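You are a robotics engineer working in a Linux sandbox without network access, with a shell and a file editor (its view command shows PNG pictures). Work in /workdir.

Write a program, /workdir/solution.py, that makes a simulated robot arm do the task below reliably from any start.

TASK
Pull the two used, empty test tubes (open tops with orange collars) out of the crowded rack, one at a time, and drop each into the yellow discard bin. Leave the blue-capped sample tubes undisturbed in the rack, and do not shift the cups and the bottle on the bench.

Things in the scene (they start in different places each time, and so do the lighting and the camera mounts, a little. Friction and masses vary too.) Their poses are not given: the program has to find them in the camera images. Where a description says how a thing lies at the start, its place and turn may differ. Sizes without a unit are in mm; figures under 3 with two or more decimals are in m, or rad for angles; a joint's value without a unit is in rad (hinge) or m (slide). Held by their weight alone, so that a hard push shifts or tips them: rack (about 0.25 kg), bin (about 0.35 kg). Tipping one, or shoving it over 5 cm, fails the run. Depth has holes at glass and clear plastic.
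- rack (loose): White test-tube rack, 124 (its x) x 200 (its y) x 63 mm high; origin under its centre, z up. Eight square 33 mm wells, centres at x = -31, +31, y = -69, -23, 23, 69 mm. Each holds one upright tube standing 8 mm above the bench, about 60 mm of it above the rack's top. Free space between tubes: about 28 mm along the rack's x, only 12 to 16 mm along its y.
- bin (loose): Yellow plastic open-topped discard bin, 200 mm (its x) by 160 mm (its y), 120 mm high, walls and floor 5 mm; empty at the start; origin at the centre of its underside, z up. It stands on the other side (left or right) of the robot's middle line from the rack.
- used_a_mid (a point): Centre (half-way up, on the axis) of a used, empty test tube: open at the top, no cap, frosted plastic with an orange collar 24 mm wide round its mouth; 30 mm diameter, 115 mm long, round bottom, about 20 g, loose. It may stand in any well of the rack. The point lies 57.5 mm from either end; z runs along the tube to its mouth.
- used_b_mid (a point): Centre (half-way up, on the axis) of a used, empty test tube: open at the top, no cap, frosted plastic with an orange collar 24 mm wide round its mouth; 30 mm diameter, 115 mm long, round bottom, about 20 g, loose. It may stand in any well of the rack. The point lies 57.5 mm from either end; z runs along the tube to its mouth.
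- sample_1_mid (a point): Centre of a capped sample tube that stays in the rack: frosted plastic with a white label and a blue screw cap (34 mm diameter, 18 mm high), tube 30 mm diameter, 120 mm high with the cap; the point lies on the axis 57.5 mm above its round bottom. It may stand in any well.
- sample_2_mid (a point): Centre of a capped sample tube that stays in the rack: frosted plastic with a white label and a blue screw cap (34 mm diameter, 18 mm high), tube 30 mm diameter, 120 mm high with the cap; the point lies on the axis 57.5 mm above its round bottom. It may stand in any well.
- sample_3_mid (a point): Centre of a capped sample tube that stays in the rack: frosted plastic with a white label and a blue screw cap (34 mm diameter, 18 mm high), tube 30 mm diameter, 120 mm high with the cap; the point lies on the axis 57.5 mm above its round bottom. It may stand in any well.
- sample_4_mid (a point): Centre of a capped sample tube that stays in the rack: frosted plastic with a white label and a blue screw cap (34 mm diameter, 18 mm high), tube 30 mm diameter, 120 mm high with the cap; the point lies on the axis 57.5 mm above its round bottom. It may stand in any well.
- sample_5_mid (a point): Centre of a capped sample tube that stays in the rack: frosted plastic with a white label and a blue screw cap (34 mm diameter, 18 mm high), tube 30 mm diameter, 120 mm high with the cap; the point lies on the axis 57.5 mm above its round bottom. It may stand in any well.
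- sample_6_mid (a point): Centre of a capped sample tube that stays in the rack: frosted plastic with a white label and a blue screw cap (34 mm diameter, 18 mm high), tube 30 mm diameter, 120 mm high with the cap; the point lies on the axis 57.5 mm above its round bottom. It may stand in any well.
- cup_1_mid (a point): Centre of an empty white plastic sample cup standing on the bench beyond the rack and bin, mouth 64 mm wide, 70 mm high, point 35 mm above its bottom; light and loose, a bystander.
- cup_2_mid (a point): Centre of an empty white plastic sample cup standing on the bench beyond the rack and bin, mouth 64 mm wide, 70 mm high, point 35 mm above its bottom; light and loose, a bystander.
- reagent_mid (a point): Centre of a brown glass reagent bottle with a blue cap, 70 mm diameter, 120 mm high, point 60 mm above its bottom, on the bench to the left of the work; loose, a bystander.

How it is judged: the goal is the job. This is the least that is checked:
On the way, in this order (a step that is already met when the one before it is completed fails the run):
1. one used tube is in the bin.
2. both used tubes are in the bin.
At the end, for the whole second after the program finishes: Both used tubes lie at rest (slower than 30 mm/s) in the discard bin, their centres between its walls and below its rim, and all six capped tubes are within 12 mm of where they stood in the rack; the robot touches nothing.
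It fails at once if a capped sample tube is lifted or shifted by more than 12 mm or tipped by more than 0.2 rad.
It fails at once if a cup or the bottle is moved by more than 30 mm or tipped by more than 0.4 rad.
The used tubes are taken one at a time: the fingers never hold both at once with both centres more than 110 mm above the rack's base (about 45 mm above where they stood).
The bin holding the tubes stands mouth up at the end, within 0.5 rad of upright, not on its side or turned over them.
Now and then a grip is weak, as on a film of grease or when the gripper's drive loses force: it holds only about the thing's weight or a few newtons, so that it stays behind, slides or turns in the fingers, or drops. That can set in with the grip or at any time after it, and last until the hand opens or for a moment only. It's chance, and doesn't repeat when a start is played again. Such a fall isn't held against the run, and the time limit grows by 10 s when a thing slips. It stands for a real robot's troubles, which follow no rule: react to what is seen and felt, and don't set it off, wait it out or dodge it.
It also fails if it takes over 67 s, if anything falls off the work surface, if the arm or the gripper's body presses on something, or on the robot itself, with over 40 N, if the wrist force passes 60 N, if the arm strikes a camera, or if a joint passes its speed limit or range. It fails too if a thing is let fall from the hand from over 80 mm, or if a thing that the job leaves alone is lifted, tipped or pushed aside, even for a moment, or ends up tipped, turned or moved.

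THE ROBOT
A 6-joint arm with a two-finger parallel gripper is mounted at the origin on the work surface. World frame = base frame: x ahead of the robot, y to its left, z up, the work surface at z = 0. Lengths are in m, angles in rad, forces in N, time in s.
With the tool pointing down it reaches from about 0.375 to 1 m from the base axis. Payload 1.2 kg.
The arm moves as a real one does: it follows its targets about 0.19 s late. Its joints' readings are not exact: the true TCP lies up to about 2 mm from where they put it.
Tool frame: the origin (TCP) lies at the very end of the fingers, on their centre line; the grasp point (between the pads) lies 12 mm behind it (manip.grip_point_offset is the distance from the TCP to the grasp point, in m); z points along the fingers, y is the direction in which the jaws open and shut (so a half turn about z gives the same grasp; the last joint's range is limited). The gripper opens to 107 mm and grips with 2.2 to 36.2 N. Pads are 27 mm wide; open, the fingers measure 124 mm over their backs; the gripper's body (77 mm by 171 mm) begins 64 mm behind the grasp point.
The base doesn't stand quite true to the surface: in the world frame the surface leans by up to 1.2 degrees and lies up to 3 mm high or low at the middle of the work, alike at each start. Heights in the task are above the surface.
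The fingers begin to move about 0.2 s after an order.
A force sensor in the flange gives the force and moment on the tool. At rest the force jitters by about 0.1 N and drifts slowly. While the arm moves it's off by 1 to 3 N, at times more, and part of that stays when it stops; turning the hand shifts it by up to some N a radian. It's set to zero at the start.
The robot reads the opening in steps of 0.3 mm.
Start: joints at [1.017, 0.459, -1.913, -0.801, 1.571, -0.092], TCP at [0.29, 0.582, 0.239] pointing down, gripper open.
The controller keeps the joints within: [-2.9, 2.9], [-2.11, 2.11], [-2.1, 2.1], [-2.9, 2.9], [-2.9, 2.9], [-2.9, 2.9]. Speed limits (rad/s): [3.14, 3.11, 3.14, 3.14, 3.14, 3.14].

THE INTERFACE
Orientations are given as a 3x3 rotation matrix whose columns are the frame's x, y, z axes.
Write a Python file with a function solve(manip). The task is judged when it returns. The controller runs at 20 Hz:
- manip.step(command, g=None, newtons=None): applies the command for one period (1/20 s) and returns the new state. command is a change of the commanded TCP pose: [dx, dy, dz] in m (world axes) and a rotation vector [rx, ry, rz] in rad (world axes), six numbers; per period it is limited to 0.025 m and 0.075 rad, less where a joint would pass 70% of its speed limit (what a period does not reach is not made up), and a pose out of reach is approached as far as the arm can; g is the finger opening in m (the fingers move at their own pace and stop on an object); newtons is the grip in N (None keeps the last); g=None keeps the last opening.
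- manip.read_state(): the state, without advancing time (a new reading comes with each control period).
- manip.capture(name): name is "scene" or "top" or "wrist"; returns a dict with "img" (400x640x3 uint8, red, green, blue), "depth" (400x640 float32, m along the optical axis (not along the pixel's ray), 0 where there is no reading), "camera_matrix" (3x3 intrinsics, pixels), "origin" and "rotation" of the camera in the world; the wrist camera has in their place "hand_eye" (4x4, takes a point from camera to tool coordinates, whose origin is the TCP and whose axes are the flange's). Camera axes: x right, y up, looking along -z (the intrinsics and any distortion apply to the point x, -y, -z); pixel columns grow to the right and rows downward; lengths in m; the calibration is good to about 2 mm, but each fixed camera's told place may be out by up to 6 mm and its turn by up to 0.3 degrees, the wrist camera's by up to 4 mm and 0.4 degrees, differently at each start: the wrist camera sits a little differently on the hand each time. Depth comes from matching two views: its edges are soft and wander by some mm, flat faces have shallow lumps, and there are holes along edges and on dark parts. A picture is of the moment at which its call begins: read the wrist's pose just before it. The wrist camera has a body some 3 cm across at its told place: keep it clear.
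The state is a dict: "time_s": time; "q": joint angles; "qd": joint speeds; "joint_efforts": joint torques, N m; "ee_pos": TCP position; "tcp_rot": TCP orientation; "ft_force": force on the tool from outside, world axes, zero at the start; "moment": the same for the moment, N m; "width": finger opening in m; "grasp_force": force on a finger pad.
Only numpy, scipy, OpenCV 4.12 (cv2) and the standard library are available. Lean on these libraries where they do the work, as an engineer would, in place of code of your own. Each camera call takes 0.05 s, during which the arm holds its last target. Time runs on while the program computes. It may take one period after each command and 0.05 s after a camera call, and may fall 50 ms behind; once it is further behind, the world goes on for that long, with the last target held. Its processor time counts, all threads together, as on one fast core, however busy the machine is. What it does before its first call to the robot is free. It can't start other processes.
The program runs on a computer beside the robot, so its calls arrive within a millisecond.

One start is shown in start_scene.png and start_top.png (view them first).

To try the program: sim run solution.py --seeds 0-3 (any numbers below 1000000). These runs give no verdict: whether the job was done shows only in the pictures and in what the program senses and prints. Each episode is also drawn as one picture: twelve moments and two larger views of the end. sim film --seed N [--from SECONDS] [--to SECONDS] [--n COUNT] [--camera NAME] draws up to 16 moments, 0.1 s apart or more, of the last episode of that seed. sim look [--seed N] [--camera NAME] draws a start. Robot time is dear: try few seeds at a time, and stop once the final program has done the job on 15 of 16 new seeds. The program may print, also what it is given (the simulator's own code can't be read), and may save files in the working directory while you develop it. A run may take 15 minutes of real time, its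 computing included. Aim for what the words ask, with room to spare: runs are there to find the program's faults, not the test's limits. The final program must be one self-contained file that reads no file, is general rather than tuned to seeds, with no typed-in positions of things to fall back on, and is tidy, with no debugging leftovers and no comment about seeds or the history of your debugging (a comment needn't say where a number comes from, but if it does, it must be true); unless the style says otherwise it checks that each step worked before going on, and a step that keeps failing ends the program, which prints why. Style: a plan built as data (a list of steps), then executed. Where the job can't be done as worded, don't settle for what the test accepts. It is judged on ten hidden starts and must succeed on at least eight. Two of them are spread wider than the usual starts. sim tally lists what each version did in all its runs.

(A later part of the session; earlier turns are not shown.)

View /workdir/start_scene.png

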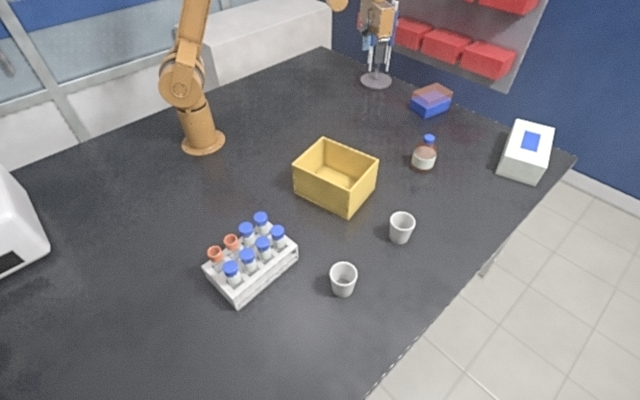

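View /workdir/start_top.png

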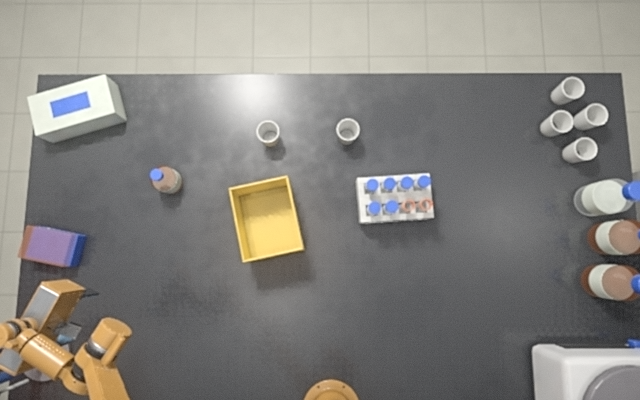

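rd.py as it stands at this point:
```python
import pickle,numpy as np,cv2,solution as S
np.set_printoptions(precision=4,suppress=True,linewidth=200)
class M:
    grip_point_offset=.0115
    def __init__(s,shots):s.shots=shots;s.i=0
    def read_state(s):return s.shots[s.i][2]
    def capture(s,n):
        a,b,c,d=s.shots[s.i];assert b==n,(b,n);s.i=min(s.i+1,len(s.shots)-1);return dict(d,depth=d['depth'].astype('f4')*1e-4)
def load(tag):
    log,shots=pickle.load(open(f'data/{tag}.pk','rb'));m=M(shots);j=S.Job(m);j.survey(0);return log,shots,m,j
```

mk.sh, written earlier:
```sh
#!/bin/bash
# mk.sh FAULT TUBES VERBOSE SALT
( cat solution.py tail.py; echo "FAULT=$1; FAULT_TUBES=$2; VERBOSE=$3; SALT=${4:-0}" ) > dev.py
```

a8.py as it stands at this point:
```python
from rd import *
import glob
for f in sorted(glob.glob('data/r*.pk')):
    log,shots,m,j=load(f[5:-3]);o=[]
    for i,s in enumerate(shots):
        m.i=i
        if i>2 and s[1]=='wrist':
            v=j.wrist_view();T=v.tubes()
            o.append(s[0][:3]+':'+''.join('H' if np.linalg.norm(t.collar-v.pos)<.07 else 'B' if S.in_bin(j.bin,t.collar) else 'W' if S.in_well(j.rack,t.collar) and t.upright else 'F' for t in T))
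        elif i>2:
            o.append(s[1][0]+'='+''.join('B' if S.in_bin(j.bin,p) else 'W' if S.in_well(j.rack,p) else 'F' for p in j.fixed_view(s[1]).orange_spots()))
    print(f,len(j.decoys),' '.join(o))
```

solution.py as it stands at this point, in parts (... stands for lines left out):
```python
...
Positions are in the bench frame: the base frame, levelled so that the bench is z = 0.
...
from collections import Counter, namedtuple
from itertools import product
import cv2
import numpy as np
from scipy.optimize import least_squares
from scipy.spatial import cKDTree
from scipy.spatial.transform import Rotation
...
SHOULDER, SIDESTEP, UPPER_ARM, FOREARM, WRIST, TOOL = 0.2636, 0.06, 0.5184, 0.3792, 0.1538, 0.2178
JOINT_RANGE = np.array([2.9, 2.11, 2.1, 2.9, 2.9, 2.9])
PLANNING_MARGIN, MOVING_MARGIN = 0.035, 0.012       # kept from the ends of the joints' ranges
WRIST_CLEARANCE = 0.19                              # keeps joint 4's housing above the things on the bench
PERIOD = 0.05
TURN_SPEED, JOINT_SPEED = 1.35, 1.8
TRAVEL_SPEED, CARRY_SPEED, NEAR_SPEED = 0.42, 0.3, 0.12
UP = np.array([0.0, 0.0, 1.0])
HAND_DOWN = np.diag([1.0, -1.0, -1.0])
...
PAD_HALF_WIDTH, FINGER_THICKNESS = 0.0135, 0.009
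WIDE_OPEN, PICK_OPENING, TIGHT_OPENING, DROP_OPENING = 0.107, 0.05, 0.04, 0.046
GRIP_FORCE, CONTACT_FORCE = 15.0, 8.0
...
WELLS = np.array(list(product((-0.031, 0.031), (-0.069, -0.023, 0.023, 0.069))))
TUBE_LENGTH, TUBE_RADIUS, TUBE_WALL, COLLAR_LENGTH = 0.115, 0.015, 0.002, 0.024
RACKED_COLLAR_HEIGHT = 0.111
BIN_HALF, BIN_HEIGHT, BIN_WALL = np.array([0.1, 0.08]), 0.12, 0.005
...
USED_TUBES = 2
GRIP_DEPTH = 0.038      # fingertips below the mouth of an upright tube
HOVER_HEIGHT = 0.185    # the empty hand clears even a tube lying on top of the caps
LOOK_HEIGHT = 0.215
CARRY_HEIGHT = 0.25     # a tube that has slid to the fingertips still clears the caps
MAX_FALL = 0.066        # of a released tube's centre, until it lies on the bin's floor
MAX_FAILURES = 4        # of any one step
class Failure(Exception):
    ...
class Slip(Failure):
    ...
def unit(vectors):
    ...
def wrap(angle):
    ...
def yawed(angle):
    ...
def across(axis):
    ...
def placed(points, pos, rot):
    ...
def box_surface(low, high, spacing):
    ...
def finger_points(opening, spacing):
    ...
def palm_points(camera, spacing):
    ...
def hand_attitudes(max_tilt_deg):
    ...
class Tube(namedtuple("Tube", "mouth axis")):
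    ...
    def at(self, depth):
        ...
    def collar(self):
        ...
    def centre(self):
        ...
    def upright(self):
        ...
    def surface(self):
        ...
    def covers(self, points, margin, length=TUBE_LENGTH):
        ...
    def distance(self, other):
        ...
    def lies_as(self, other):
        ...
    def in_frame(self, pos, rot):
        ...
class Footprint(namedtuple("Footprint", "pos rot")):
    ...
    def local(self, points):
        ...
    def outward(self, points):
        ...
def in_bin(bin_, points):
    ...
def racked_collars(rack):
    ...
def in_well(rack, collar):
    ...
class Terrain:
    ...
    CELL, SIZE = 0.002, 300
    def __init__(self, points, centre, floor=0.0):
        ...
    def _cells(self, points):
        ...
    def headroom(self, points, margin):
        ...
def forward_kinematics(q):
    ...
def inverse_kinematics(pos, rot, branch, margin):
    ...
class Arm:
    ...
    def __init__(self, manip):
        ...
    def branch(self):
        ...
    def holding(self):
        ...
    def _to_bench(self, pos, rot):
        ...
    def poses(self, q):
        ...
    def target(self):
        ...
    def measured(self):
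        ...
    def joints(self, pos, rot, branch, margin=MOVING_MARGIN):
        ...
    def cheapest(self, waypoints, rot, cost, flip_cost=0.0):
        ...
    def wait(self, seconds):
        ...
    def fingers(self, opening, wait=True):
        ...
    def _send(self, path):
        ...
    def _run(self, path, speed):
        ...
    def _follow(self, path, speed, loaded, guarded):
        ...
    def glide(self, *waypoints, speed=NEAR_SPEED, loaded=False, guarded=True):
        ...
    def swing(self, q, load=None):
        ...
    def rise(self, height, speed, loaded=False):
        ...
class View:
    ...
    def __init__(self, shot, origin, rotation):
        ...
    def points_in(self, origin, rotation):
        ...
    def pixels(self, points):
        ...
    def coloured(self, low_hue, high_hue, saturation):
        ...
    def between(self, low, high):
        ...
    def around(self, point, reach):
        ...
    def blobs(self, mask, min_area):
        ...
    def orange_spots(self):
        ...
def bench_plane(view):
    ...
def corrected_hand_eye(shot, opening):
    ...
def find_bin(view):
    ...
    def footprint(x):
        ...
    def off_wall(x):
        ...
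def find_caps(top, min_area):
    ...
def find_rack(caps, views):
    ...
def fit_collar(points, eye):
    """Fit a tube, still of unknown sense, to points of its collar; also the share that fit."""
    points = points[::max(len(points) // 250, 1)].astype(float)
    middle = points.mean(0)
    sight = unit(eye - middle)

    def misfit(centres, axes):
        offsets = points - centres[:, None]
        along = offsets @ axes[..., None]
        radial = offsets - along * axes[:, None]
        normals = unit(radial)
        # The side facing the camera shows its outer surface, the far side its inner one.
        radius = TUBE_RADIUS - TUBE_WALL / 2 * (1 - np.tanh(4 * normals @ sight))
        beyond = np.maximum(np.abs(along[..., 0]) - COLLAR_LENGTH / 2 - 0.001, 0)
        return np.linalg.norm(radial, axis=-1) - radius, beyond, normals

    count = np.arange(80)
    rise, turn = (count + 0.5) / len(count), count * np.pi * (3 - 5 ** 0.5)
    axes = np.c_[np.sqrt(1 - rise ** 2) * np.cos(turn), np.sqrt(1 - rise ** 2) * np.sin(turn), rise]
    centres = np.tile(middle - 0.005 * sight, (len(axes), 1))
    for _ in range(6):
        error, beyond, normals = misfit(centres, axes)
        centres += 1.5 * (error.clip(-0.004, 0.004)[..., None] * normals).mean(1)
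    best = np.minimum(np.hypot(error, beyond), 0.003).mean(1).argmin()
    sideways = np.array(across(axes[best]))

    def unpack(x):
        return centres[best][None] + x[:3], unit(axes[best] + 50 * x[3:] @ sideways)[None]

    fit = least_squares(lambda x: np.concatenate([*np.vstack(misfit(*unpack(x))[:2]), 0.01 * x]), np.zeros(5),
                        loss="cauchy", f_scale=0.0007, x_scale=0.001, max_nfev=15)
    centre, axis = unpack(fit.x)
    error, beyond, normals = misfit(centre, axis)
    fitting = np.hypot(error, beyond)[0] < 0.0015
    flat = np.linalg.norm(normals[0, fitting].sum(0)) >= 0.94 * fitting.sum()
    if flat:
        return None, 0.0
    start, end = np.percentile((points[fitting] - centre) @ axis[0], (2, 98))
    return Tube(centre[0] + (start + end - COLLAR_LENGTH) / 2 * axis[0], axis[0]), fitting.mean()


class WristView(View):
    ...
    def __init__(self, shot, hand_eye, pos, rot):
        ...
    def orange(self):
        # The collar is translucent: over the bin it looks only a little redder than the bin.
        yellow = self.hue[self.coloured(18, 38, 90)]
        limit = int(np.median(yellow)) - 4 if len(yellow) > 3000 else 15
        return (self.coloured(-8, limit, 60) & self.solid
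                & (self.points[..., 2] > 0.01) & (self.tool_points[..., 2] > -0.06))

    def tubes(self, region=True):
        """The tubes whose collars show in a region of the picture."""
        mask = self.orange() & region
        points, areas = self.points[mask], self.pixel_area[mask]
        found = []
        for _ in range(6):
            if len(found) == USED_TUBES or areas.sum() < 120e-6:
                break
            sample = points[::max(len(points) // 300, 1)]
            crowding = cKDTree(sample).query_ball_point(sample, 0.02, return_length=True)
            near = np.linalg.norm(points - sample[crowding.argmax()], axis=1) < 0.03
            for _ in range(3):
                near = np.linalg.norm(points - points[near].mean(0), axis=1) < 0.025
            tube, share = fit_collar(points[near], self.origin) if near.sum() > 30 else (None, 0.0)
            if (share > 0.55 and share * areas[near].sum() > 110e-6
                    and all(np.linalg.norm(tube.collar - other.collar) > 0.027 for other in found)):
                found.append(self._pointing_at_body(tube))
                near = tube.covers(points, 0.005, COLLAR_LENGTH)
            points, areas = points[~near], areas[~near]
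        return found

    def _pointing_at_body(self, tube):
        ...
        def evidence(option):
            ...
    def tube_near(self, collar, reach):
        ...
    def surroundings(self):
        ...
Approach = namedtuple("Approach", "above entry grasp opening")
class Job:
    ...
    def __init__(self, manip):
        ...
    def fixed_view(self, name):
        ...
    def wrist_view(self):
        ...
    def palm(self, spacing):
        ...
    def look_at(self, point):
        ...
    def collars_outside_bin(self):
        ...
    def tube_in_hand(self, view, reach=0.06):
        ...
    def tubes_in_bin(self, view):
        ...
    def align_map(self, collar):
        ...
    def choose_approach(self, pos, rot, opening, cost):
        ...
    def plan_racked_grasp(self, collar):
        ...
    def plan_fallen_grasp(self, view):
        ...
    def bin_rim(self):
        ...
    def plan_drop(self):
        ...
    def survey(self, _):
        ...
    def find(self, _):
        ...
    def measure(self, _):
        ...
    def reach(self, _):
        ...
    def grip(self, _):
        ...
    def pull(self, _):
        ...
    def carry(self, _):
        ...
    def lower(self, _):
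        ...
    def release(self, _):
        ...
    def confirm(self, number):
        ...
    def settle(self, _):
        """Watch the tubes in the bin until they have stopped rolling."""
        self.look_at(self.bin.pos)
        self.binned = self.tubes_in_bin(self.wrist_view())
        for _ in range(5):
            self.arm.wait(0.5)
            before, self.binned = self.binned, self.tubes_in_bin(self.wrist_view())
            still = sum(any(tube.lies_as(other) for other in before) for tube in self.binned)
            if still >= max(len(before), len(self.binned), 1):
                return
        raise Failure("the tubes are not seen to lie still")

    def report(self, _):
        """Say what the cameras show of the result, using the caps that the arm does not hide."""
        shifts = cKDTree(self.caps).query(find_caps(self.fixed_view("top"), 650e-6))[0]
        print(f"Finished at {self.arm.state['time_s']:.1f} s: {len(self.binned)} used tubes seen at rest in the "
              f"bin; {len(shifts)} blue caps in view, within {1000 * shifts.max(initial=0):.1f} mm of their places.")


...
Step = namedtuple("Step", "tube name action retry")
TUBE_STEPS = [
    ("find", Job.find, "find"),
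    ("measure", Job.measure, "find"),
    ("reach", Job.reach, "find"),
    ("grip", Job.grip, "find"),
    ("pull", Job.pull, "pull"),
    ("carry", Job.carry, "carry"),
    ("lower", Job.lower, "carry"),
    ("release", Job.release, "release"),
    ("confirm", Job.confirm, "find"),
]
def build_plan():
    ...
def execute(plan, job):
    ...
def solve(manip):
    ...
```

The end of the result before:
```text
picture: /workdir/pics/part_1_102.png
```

```bash
cd /workdir; python3 - <<'E'
s=open('solution.py').read()
def rep(a,b):
    global s
    assert s.count(a)==1,a
    s=s.replace(a,b)
rep('''            tube, share = fit_collar(points[near], self.origin) if near.sum() > 30 else (None, 0.0)
''','''            tube, share = fit_collar(points[near], self.origin)
            if share < 0.75 and near.any():
                # This may be two collars that touch: try one end of the patch alone.
                patch = points[np.linalg.norm(points - points[near].mean(0), axis=1) < 0.045]
                lengthwise = np.linalg.svd(patch - patch.mean(0), full_matrices=False)[2][0]
                end = np.linalg.norm(points - patch[np.argsort(patch @ lengthwise)[len(patch) // 20]], axis=1) < 0.026
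                tube, share, near = max((tube, share, near), (*fit_collar(points[end], self.origin), end),
                                        key=lambda fit: fit[1])
''')
rep('''also the share that fit."""
''','''also the share that fit."""
    if len(points) < 30:
        return None, 0.0
''')
rep(s[s.index('        """Watch the tubes in the bin until'):s.index("    def report")],'''        """Watch the collars in the bin until they have stopped rolling."""
        self.look_at(self.bin.pos)
        before = np.full(3, np.nan)
        for _ in range(6):
            view = self.wrist_view()
            collars = view.points[view.orange() & in_bin(self.bin, view.points)]
            if len(collars) > 30:
                if np.linalg.norm(collars.mean(0) - before) < 0.0015:
                    self.binned = self.tubes_in_bin(view)
                    return
                before = collars.mean(0)
            self.arm.wait(0.5)
        raise Failure("the tubes are not seen to lie still")

''')
open('solution.py','w').write(s)
E
./mk.sh None "()" 0; sim run dev.py --seeds 102; cat > a9.py <<'E'
from rd import *
import glob
for f in sorted(glob.glob('data/r*.pk')):
    log,shots,m,j=load(f[5:-3]);o=[];n=[]
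    for i,s in enumerate(shots):
        m.i=i
        if s[0]=='2settle' and s[1]=='wrist':
            v=j.wrist_view();o.append(v.points[v.orange()&S.in_bin(j.bin,v.points)].mean(0));n.append(len(j.tubes_in_bin(v)))
    if len(o)>1:print(f,(1e3*np.linalg.norm(np.diff(o,axis=0),axis=1)).round(1)[:14],n[:14])
E
python3 a9.py;  python3 a8.py | cut -c1-160
```

```text
seed 102: ran (35.3 s, 0.3 s of it while the program computed)
  peaks (forces smoothed over 0.04 s; joint_speed as a share of its limit): {'wrist_N': 1.2, 'joint_speed': 0.4}
  printed:
        0.0 0survey   dF 0.0 rack [0.592 0.062 0.   ] bin [ 0.46 -0.25  0.  ] [ 0.613  0.135  0.111  0.571 -0.011  0.111]
       11.2 1lower    dF 2.2 centre [ 0.416 -0.254  0.073] q [-0.475  0.966 -1.472  2.426 -1.159 -1.232]
       14.1 1confirm  dF 2.9 [(array([ 0.036, -0.032,  0.021]), array([-0.72 , -0.694,  0.003]))]
       23.6 2lower    dF 2.0 centre [ 0.416 -0.254  0.073] q [-0.475  0.965 -1.472  2.427 -1.159 -1.231]
       26.6 2confirm  dF 2.3 [(array([ 0.037, -0.033,  0.021]), array([-0.699, -0.715,  0.017])), (array([-0.016,  0.023,  0.021]), array([-0.709, -0.705,  0.01 ]))]
    Finished at 29.7 s: 2 used tubes seen at rest in the bin; 7 blue caps in view, within 0.9 mm of their places.
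      EVAL in bin 2 2 moved mm [0.3, 0.4]
      EVAL caps [0.3, 0.4, 0.4, 0.0, 0.3, 0.3, 0.7] cups [0.0, 0.0, 0.3] bin 0.3
      saved data/r5871
seed 102 drawn, picture: /workdir/pics/film_27_102.png
1 run
data/r4514.pk [0.3 0.4 0.2] [2, 2, 2, 2]
data/r4621.pk [0.5 0.4 0.3] [2, 2, 2, 2]
data/r5209.pk [0.6 0.2 0.5 0.7 0.1 0.5 0.6 1. ] [2, 2, 2, 2, 2, 2, 2, 2, 2]
data/r5248.pk [0.5 0.1 0.5] [2, 2, 2, 2]
data/r5261.pk [0.3 0.3 0.4] [2, 2, 2, 2]
data/r5312.pk [0.4 0.3 1.3] [2, 2, 2, 2]
data/r5709.pk [0.6 0.9 0.6] [2, 2, 2, 2]
data/r5789.pk [0.4 0.4 0.2] [2, 2, 2, 2]
data/r5871.pk [0.2] [2, 2]
data/r6113.pk [0.6 0.2 0.4 0.2 0.3 0.5 0.6 0.9 0.5 0.2 0.6 0.5 0.3 1.1] [2, 2, 2, 2, 2, 2, 2, 2, 2, 2, 2, 2, 2, 2]
data/r6189.pk [0.7 1.6 1.1] [2, 2, 2, 2]
data/r6502.pk [0.2 0.2 0.3] [2, 2, 2, 2]
data/r6538.pk [0.4 0.3 0.1 0.1 0.2 0.9 0.2 0.2 0.3 0.1 0.2 0.3 0.8 0.7] [2, 2, 2, 2, 2, 2, 2, 2, 2, 2, 2, 2, 2, 2]
data/r4514.pk 0 1me:W 1me:W 1re:H 1gr:H 1pu:H 1fi: t=F s=WF 1me:F 1me:F 1me:F 1re:H 1gr:H 1pu:H 1ca:H 1co:B 2fi:B t= s=W 2me:W 2me:W 2re:H 2gr:H 2pu:H 2ca:H 2co
data/r4621.pk 0 1me:WW 1me:WW 1re:WH 1gr:WH 1pu:HW 1fi:B t= s=W 1me:W 1me:W 1re:H 1gr:H 1pu:H 1ca:HB 1ca:HB 1co:BB 2co:BB 2se:BB 2se:BB 2se:BB 2se:BB
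data/r4728.pk 0 1me:WW 1me:WW 1re:HW 1gr:HW 1pu:HW 1fi:F t=F s=WF 1me:FW 1me:FW 1me:FW 1fi:FW t= s=F 1me:FW 1me:FW 1me:FW 1fi:FW t= s=F 1me:FW 1me:FW 1me:FW 1fi
data/r5209.pk 0 1me:W 1me:W 1re:H 1gr:H 1pu:H 1ca:HW 1co:B 2me:W 2me:W 2re:H 2gr:H 2pu:H 2ca:HB 2co:BB 2se:BB 2se:BB 2se:BB 2se:BB 2se:BB 2se:BB 2se:BB 2se:BB 2
data/r5248.pk 0 1me:W 1me:W 1re:H 1gr:H 1pu:W 1fi:W t=W s=WW 1me:W 1me:W 1re:H 1gr:H 1pu:H 1ca:H 1co:B 2fi:B t= s=WB 2me:W 2me:W 2re:H 2gr:H 2pu:H 2fi:W t=B s=W
data/r5261.pk 0 1me:WW 1me:WW 1re:WH 1gr:WH 1pu:HW 1fi: t=W s=WB 1me:W 1me:W 1re:H 1gr:H 1pu:H 1ca:HB 1ca:HB 1co:BB 2co:BB 2se:BB 2se:BB 2se:BB 2se:BB
data/r5312.pk 0 1me:WH 1me:WH 1re:WH 1gr:WH 1pu:HW 1fi:F t=F s=FW 1me:F 1me:F 1me:F 1re:H 1gr:H 1pu:H 1ca:H 1co:B 2fi:B t= s=W 2me:W 2me:W 2re:H 2gr:H 2pu:H 2ca
data/r5709.pk 0 1me:W 1me:W 1re:H 1gr:H 1fi:WW t= s=WWW 1me:WW 1me:WW 1re:WH 1gr:WH 1pu:HW 1ca:H 1co:B 2fi:B t= s=BW 2me:W 2me:W 2re:H 2gr:H 2pu:H 2fi:W t=B s=B
data/r5789.pk 0 1me:WW 1me:WW 1re:HH 1gr:HH 1pu:HW 1fi:F t=F s=WF 1me:F 1me:F 1me:F 1re:H 1gr:H 1pu:H 1ca:H 1co:B 2fi:B t=B s=WB 2me:W 2me:W 2re:H 2gr:H 2pu:H 2
data/r5861.pk 0 1me:W 1me:W 1re:H 1gr:H 1fi:W t= s=WF 1me:W 1me:W 1re:H 1gr:H 1pu:H 1fi:WF t= s=WFF 1me:WF 1me:WF 1me:WF 1me:WF 1me:WF 1re:H 1gr:H 1pu:H 1ca:HW 
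data/r5871.pk 0 1me:W 1me:W 1re:H 1gr:H 1pu:H 1ca:H 1co:B 2me:W 2me:W 2re:H 2gr:H 2pu:H 2ca:H 2co:BB 2se:BB 2se:BB t= 2re:BB 2re:BB
data/r6113.pk 0 1me:WH 1me:WH 1re:WH 1gr:WH 1pu:HW 1ca:HF 1co:B 2me:W 2me:W 2re:H 2gr:H 2pu:H 2ca:H 2co:BB 2se:BB 2se:BB 2se:BB 2se:BB 2se:BB 2se:BB 2se:BB 2se:
data/r6189.pk 0 1me:WW 1me:WW 1re:H 1gr:H 1pu:H 1fi: t=B s=WB 1me:W 1me:W 1re:H 1gr:H 1pu:H 1ca:HB 1ca:HB 1co:BB 2co:BB 2se:BB 2se:BB 2se:BB 2se:BB
data/r6502.pk 0 1me:WW 1me:WW 1re:HH 1gr:HH 1pu:H 1fi: t= s=W 1me:W 1me:W 1re:H 1gr:H 1pu:H 1ca:H 1co:BB 2co:BB 2se:BB 2se:BB 2se:BB 2se:BB
data/r6538.pk 0 1me:W 1me:W 1re:H 1gr:H 1pu:HW 1ca:H 1co:B 2me:W 2me:W 2re:H 2gr:H 2pu:HB 2ca:HB 2co:BB 2se:BB 2se:BB 2se:BB 2se:BB 2se:BB 2se:BB 2se:BB 2se:BB
```

```bash
cd /workdir; cat > a10.py <<'E'
from rd import *
import glob
orig=S.fit_collar;rec=[]
def fc(p,e):
    t,sh=orig(p,e)
    if t is not None: rec.append((t.collar,sh,len(p),p))
    return t,sh
S.fit_collar=fc;ims=[];good=[]
for f in sorted(glob.glob('data/r*.pk')):
    log,shots,m,j=load(f[5:-3])
    for i,s in enumerate(shots):
        m.i=i
        if i>2 and s[1]=='wrist' and 'settle' not in s[0]:
            v=j.wrist_view();rec.clear();T=v.tubes()
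            for t in T:
                k='H' if np.linalg.norm(t.collar-v.pos)<.07 else 'B' if S.in_bin(j.bin,t.collar) else 'W' if S.in_well(j.rack,t.collar) and t.upright else 'F'
                r=min(rec,key=lambda r:np.linalg.norm(r[0]-t.collar));a=r[1]*v.pixel_area[v.pixels(r[3])].sum()*1e6
                holes=1-v.valid[v.pixels(t.at(np.linspace(.035,.1,14)))].mean()
                good.append((k,r[1],a,holes))
                if (k=='F' and (holes<.8 or a<350)) or r[1]<.65:
                    print(f,i,s[0],k,t,round(r[1],2),round(a),round(holes,2))
                    im=s[3]['img'][...,::-1].copy();im[v.orange()]=(0,255,0);y,x=v.pixels(t.collar);cv2.circle(im,(int(x),int(y)),30,(255,0,255));ims.append(im)
for k in 'HBWF':print(k,np.percentile([g[1:] for g in good if g[0]==k],[0,5,50],axis=0).T.round(2).tolist())
ims=(ims+[ims[0]*0]*6)[:6];cv2.imwrite('a.png',np.vstack([np.hstack(ims[:3]),np.hstack(ims[3:])]))
E
python3 a10.py
```

View /workdir/a.png

```text
data/r5312.pk 8 1find F Tube(mouth=array([ 0.6283, -0.1731,  0.0191]), axis=array([-0.4398,  0.8934,  0.0919])) 0.94 603 0.14
data/r5789.pk 8 1find F Tube(mouth=array([0.6996, 0.065 , 0.0138]), axis=array([-0.3087, -0.951 ,  0.0157])) 0.95 599 0.5
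data/r5861.pk 15 1find F Tube(mouth=array([0.0358, 0.0184, 0.0077]), axis=array([-0.2196,  0.1496,  0.9641])) 0.64 393 0.07
data/r6113.pk 8 1carry F Tube(mouth=array([0.0358, 0.012 , 0.1543]), axis=array([ 0.0822, -0.2769, -0.9574])) 0.56 633 0.0
H [[0.96, 0.97, 0.99], [283.89, 439.26, 671.04], [0.07, 0.14, 0.57]]
B [[0.76, 0.85, 0.96], [233.03, 439.54, 618.27], [0.0, 0.19, 1.0]]
W [[0.91, 0.96, 0.98], [175.48, 242.68, 369.98], [0.0, 0.4, 0.5]]
F [[0.56, 0.94, 0.97], [392.76, 572.93, 608.64], [0.0, 0.2, 1.0]]
```

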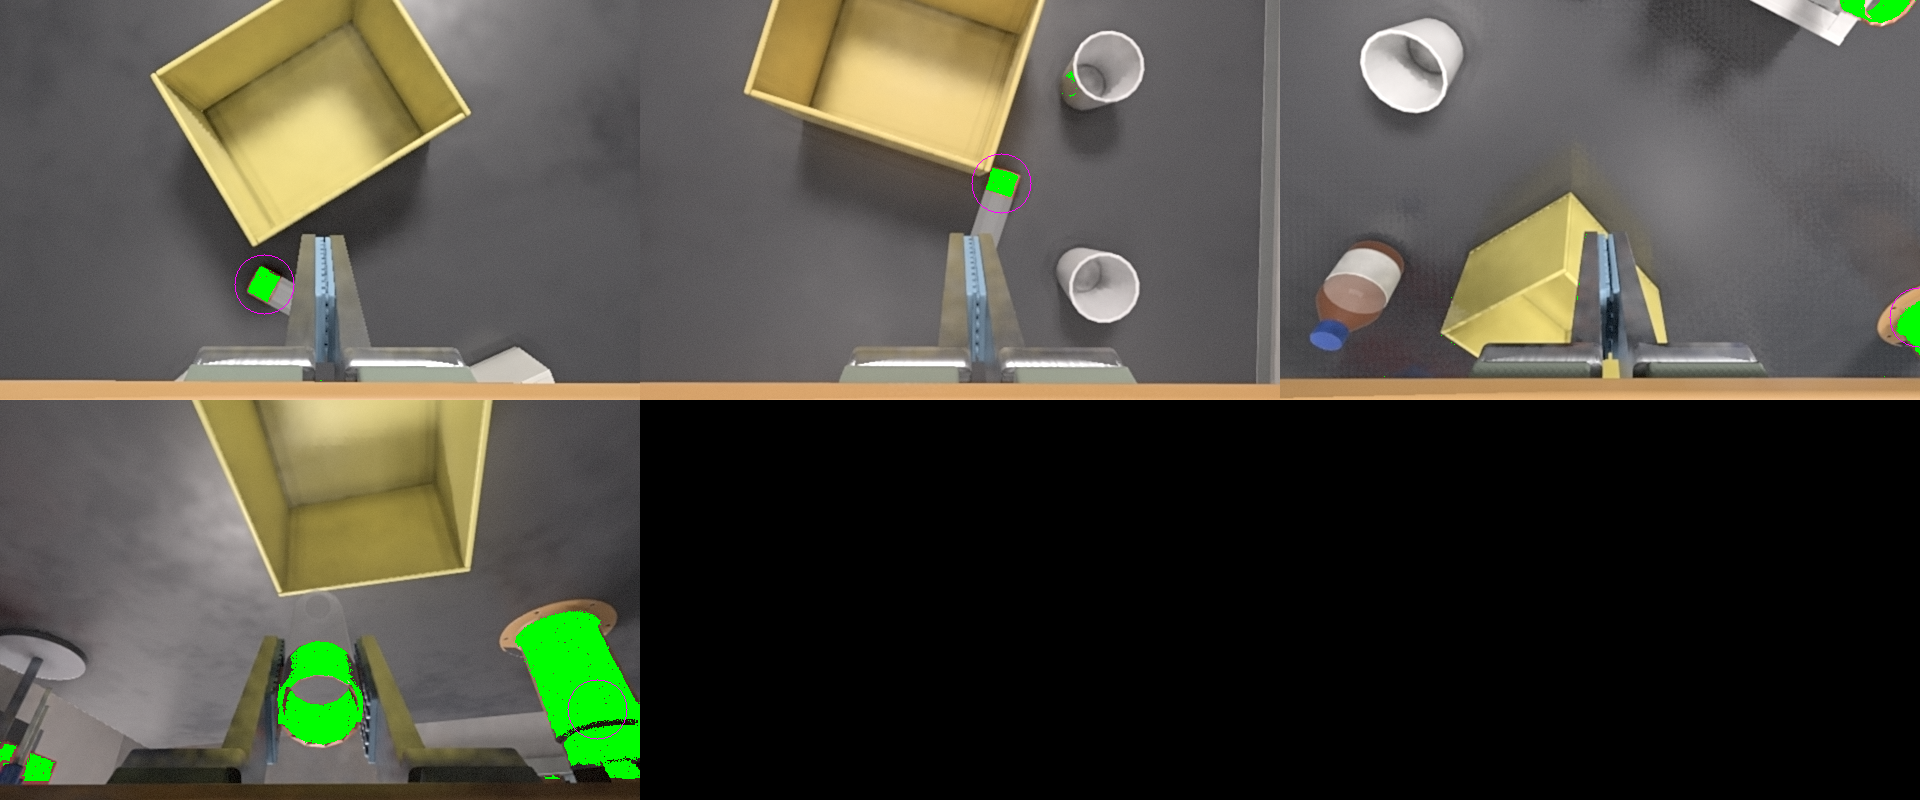

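```bash
cd /workdir; python3 - <<'E'
s=open('solution.py').read()
def rep(a,b):
    global s
    assert s.count(a)==1,a
    s=s.replace(a,b)
rep('''        return (self.coloured(-8, limit, 60) & self.solid
                & (self.points[..., 2] > 0.01) & (self.tool_points[..., 2] > -0.06))''',
'''        return self.coloured(-8, limit, 60) & self.solid & self.between(0.01, 0.4) & (self.tool_points[..., 2] > -0.06)''')
rep("share > 0.55","share > 0.7")
rep("share < 0.75","share < 0.85")
open('solution.py','w').write(s)
E
awk 'length>120{print FNR}' solution.py; cat > a11.py <<'E'
from rd import *
log,shots,m,j=load('r5871');m.i=[i for i,s in enumerate(shots) if s[0]=='1confirm'][0];v=j.wrist_view();t=j.tubes_in_bin(v)[0]
k=v.orange()&S.in_bin(j.bin,v.points);P=v.points[k];A=v.pixel_area[k];side=S.unit(np.cross(t.axis,S.UP))
for d in(0,.005,.012,.02):
    w=S.WristView.__new__(S.WristView);w.origin=v.origin;w.points=np.vstack([P,P+.03*side+d*t.axis]);w.pixel_area=np.r_[A,A];w.orange=lambda:np.ones(2*len(P),bool);w._pointing_at_body=lambda t:t
    print(d,[(round(float((u.collar-t.collar)@side),4),round(float(abs(u.axis@t.axis)),3)) for u in w.tubes()])
E
python3 a11.py; python3 a10.py 2>&1 | tail -7; sim run solution.py --seeds 200-203
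```

```text
0 [(-0.0001, 1.0), (0.03, 1.0)]
0.005 [(-0.0001, 1.0), (0.03, 1.0)]
0.012 [(-0.0, 1.0), (0.03, 1.0)]
0.02 [(-0.0001, 1.0), (0.03, 1.0)]
data/r5312.pk 8 1find F Tube(mouth=array([ 0.6283, -0.1731,  0.0191]), axis=array([-0.4398,  0.8934,  0.0919])) 0.94 603 0.14
data/r5789.pk 8 1find F Tube(mouth=array([0.6996, 0.065 , 0.0138]), axis=array([-0.3087, -0.951 ,  0.0157])) 0.95 599 0.5
H [[0.96, 0.97, 0.99], [283.89, 439.26, 671.04], [0.07, 0.14, 0.57]]
B [[0.76, 0.86, 0.96], [233.03, 426.24, 616.09], [0.0, 0.2, 1.0]]
W [[0.91, 0.96, 0.98], [175.48, 242.68, 369.98], [0.0, 0.4, 0.5]]
F [[0.93, 0.95, 0.97], [570.13, 576.07, 608.64], [0.14, 1.0, 1.0]]
seed 200: ran (32.89 s, 0.19 s of it while the program computed)
  peaks (forces smoothed over 0.04 s; joint_speed as a share of its limit): {'wrist_N': 1.04, 'joint_speed': 0.48}
  printed:
    Finished at 31.5 s: 2 used tubes seen at rest in the bin; 7 blue caps in view, within 1.2 mm of their places.
seed 201: ran (33.23 s, 0.33 s of it while the program computed)
  peaks (forces smoothed over 0.04 s; joint_speed as a share of its limit): {'wrist_N': 1.26, 'joint_speed': 0.54}
  printed:
    Finished at 31.8 s: 2 used tubes seen at rest in the bin; 7 blue caps in view, within 1.9 mm of their places.
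seed 202: ran (31.07 s, 0.28 s of it while the program computed)
  peaks (forces smoothed over 0.04 s; joint_speed as a share of its limit): {'wrist_N': 1.01, 'joint_speed': 0.37}
  printed:
    Finished at 29.7 s: 2 used tubes seen at rest in the bin; 7 blue caps in view, within 0.9 mm of their places.
seed 203: ran (31.92 s, 0.17 s of it while the program computed)
  peaks (forces smoothed over 0.04 s; joint_speed as a share of its limit): {'wrist_N': 1.06, 'joint_speed': 0.37}
  printed:
    Finished at 30.5 s: 2 used tubes seen at rest in the bin; 6 blue caps in view, within 1.2 mm of their places.
seed 200 drawn, picture: /workdir/pics/film_31_200.png
seed 201 drawn, picture: /workdir/pics/film_31_201.png
seed 202 drawn, picture: /workdir/pics/film_31_202.png
seed 203 drawn, picture: /workdir/pics/film_31_203.png
4 run
```

```bash
cd /workdir; sim run solution.py --seeds 204-209 | grep -v drawn
```

```text
seed 204: ran (35.07 s, 0.32 s of it while the program computed)
  peaks (forces smoothed over 0.04 s; joint_speed as a share of its limit): {'wrist_N': 1.18, 'joint_speed': 0.41}
  printed:
    Finished at 33.7 s: 2 used tubes seen at rest in the bin; 7 blue caps in view, within 1.2 mm of their places.
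seed 205: ran (32.91 s, 0.31 s of it while the program computed)
  peaks (forces smoothed over 0.04 s; joint_speed as a share of its limit): {'wrist_N': 1.27, 'joint_speed': 0.45}
  printed:
    Finished at 31.5 s: 2 used tubes seen at rest in the bin; 7 blue caps in view, within 1.6 mm of their places.
seed 206: ran (39.53 s, 0.13 s of it while the program computed)
  peaks (forces smoothed over 0.04 s; joint_speed as a share of its limit): {'wrist_N': 1.12, 'joint_speed': 0.34}
  printed:
    24.0 s, tube 2, pull: the grip was weak, so the tube was put back
    Finished at 38.1 s: 2 used tubes seen at rest in the bin; 5 blue caps in view, within 1.3 mm of their places.
seed 207: ran (33.39 s, 0.59 s of it while the program computed)
  peaks (forces smoothed over 0.04 s; joint_speed as a share of its limit): {'wrist_N': 1.13, 'joint_speed': 0.36}
  printed:
    Finished at 31.9 s: 2 used tubes seen at rest in the bin; 7 blue caps in view, within 0.9 mm of their places.
seed 208: ran (30.17 s, 0.32 s of it while the program computed)
  peaks (forces smoothed over 0.04 s; joint_speed as a share of its limit): {'wrist_N': 1.26, 'joint_speed': 0.38}
  printed:
    Finished at 28.8 s: 2 used tubes seen at rest in the bin; 5 blue caps in view, within 1.8 mm of their places.
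seed 209: ran (32.49 s, 0.29 s of it while the program computed)
  peaks (forces smoothed over 0.04 s; joint_speed as a share of its limit): {'wrist_N': 1.25, 'joint_speed': 0.45}
  printed:
    Finished at 31.1 s: 2 used tubes seen at rest in the bin; 7 blue caps in view, within 2.1 mm of their places.
6 run
```

```bash
cd /workdir; sim run solution.py --seeds 210-215 | grep -v drawn; python3 - <<'E'
import cv2,glob,numpy as np
ims=[]
for s in range(200,216):
    f=sorted(glob.glob(f'pics/film_*_{s}.png'))[-1];im=cv2.imread(f)
    t=np.hstack([im[:225,:300],im[450:675,900:],cv2.resize(im[675:,:600],(300,225),interpolation=cv2.INTER_AREA)]);cv2.putText(t,str(s),(5,215),0,.7,(0,255,255),2);ims.append(t)
for n,k in(('a',0),('b',8)):cv2.imwrite(n+'.png',np.vstack([np.hstack(ims[i:i+2]) for i in range(k,k+8,2)]))
E
sim tally
```

View /workdir/a.png

View /workdir/b.png

```text
seed 210: ran (38.98 s, 0.23 s of it while the program computed)
  peaks (forces smoothed over 0.04 s; joint_speed as a share of its limit): {'wrist_N': 1.24, 'joint_speed': 0.55}
  printed:
    8.5 s, tube 1, pull: the tube slipped out of the fingers
    Finished at 37.6 s: 2 used tubes seen at rest in the bin; 7 blue caps in view, within 2.0 mm of their places.
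seed 211: ran (31.57 s, 0.22 s of it while the program computed)
  peaks (forces smoothed over 0.04 s; joint_speed as a share of its limit): {'wrist_N': 1.23, 'joint_speed': 0.51}
  printed:
    Finished at 30.2 s: 2 used tubes seen at rest in the bin; 7 blue caps in view, within 1.8 mm of their places.
seed 212: ran (34.32 s, 0.22 s of it while the program computed)
  peaks (forces smoothed over 0.04 s; joint_speed as a share of its limit): {'wrist_N': 1.23, 'joint_speed': 0.45}
  printed:
    Finished at 32.9 s: 2 used tubes seen at rest in the bin; 6 blue caps in view, within 1.3 mm of their places.
seed 213: ran (34.5 s, 0.45 s of it while the program computed)
  peaks (forces smoothed over 0.04 s; joint_speed as a share of its limit): {'wrist_N': 1.16, 'joint_speed': 0.45}
  printed:
    Finished at 33.1 s: 2 used tubes seen at rest in the bin; 7 blue caps in view, within 1.8 mm of their places.
seed 214: ran (31.67 s, 0.28 s of it while the program computed)
  peaks (forces smoothed over 0.04 s; joint_speed as a share of its limit): {'wrist_N': 1.13, 'joint_speed': 0.36}
  printed:
    Finished at 30.3 s: 2 used tubes seen at rest in the bin; 7 blue caps in view, within 1.2 mm of their places.
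seed 215: ran (32.49 s, 0.24 s of it while the program computed)
  peaks (forces smoothed over 0.04 s; joint_speed as a share of its limit): {'wrist_N': 1.25, 'joint_speed': 0.51}
  printed:
    Finished at 31.1 s: 2 used tubes seen at rest in the bin; 7 blue caps in view, within 1.7 mm of their places.
6 run
version 1, probe.py: 6 runs, on seeds 0-5; peak wrist force 0 N, highest fall 0 mm, largest shift of a thing to be left alone 0 mm
version 2, explore.py: 1 runs, on seeds 1; peak wrist force 2 N, highest fall 0 mm, largest shift of a thing to be left alone 0 mm
version 3, explore2.py: 1 runs, on seeds 5; peak wrist force 1 N, highest fall 4 mm, largest shift of a thing to be left alone 0 mm
version 4, dev.py: 3 runs, on seeds 0-2; peak wrist force 1 N, highest fall 11 mm, largest shift of a thing to be left alone 0 mm
version 5, dev.py: 3 runs, on seeds 3-5; peak wrist force 1 N, highest fall 142 mm, largest shift of a thing to be left alone 0 mm
version 6, dev.py: 4 runs, on seeds 6-9; peak wrist force 1 N, highest fall 144 mm, largest shift of a thing to be left alone 0 mm
version 7, dev.py: 1 runs, on seeds 10; peak wrist force 2 N, highest fall 10 mm, largest shift of a thing to be left alone 0 mm
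version 8, dev.py: 1 runs, on seeds 11; peak wrist force 1 N, highest fall 90 mm, largest shift of a thing to be left alone 1 mm
version 9, dev.py: 2 runs, on seeds 12-13; peak wrist force 2 N, highest fall 140 mm, largest shift of a thing to be left alone 0 mm
version 10, solution.py: 4 runs, on seeds 100-103; peak wrist force 1 N, highest fall 8 mm, largest shift of a thing to be left alone 0 mm
version 11, dev.py: 1 runs, on seeds 102; peak wrist force 1 N, highest fall 6 mm, largest shift of a thing to be left alone 0 mm
version 12, solution.py as it stands: 16 runs, on seeds 200-215; peak wrist force 1 N, highest fall 8 mm, largest shift of a thing to be left alone 0 mm
```

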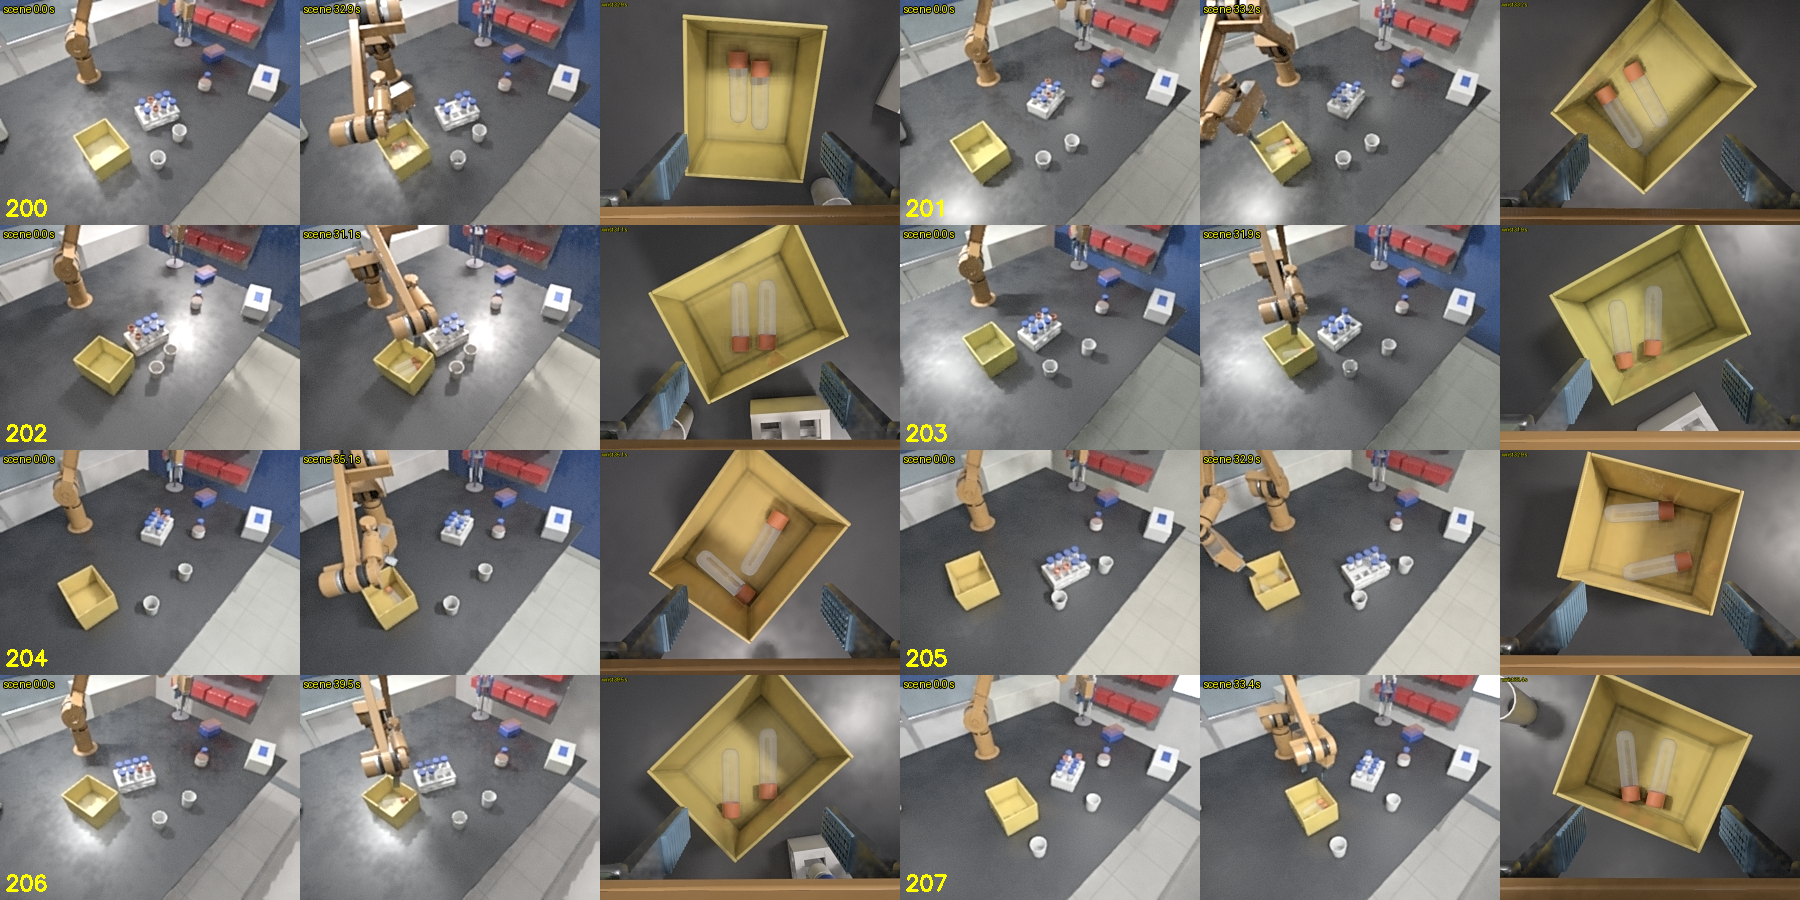

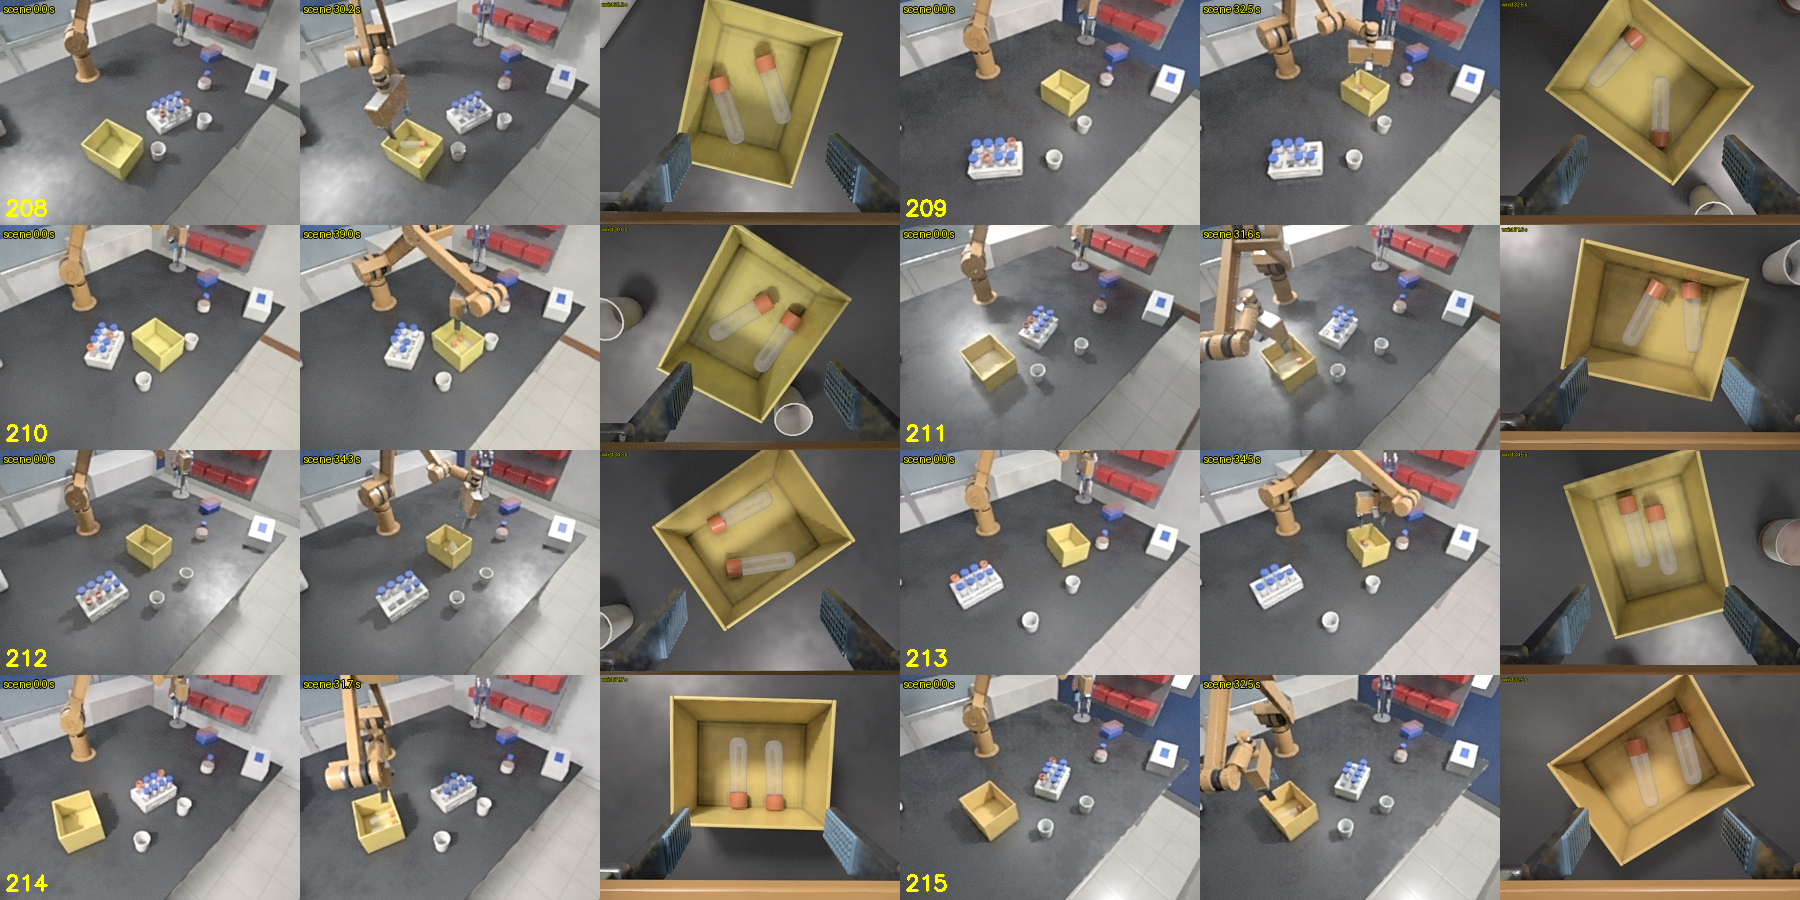

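```bash
cd /workdir; mkdir -p /tmp/dev && find . -maxdepth 1 -type f ! -name solution.py ! -name 'start_*.png' -exec mv {} /tmp/dev/ \; ; mv data /tmp/dev/; rm -rf __pycache__; ls; grep -n -i -E "seed|debug|open\(|pickle" solution.py; sim tally | tail -1
```

```text
pics
solution.py
start_scene.png
start_top.png
version 12, solution.py as it stands: 16 runs, on seeds 200-215; peak wrist force 1 N, highest fall 8 mm, largest shift of a thing to be left alone 0 mm
```

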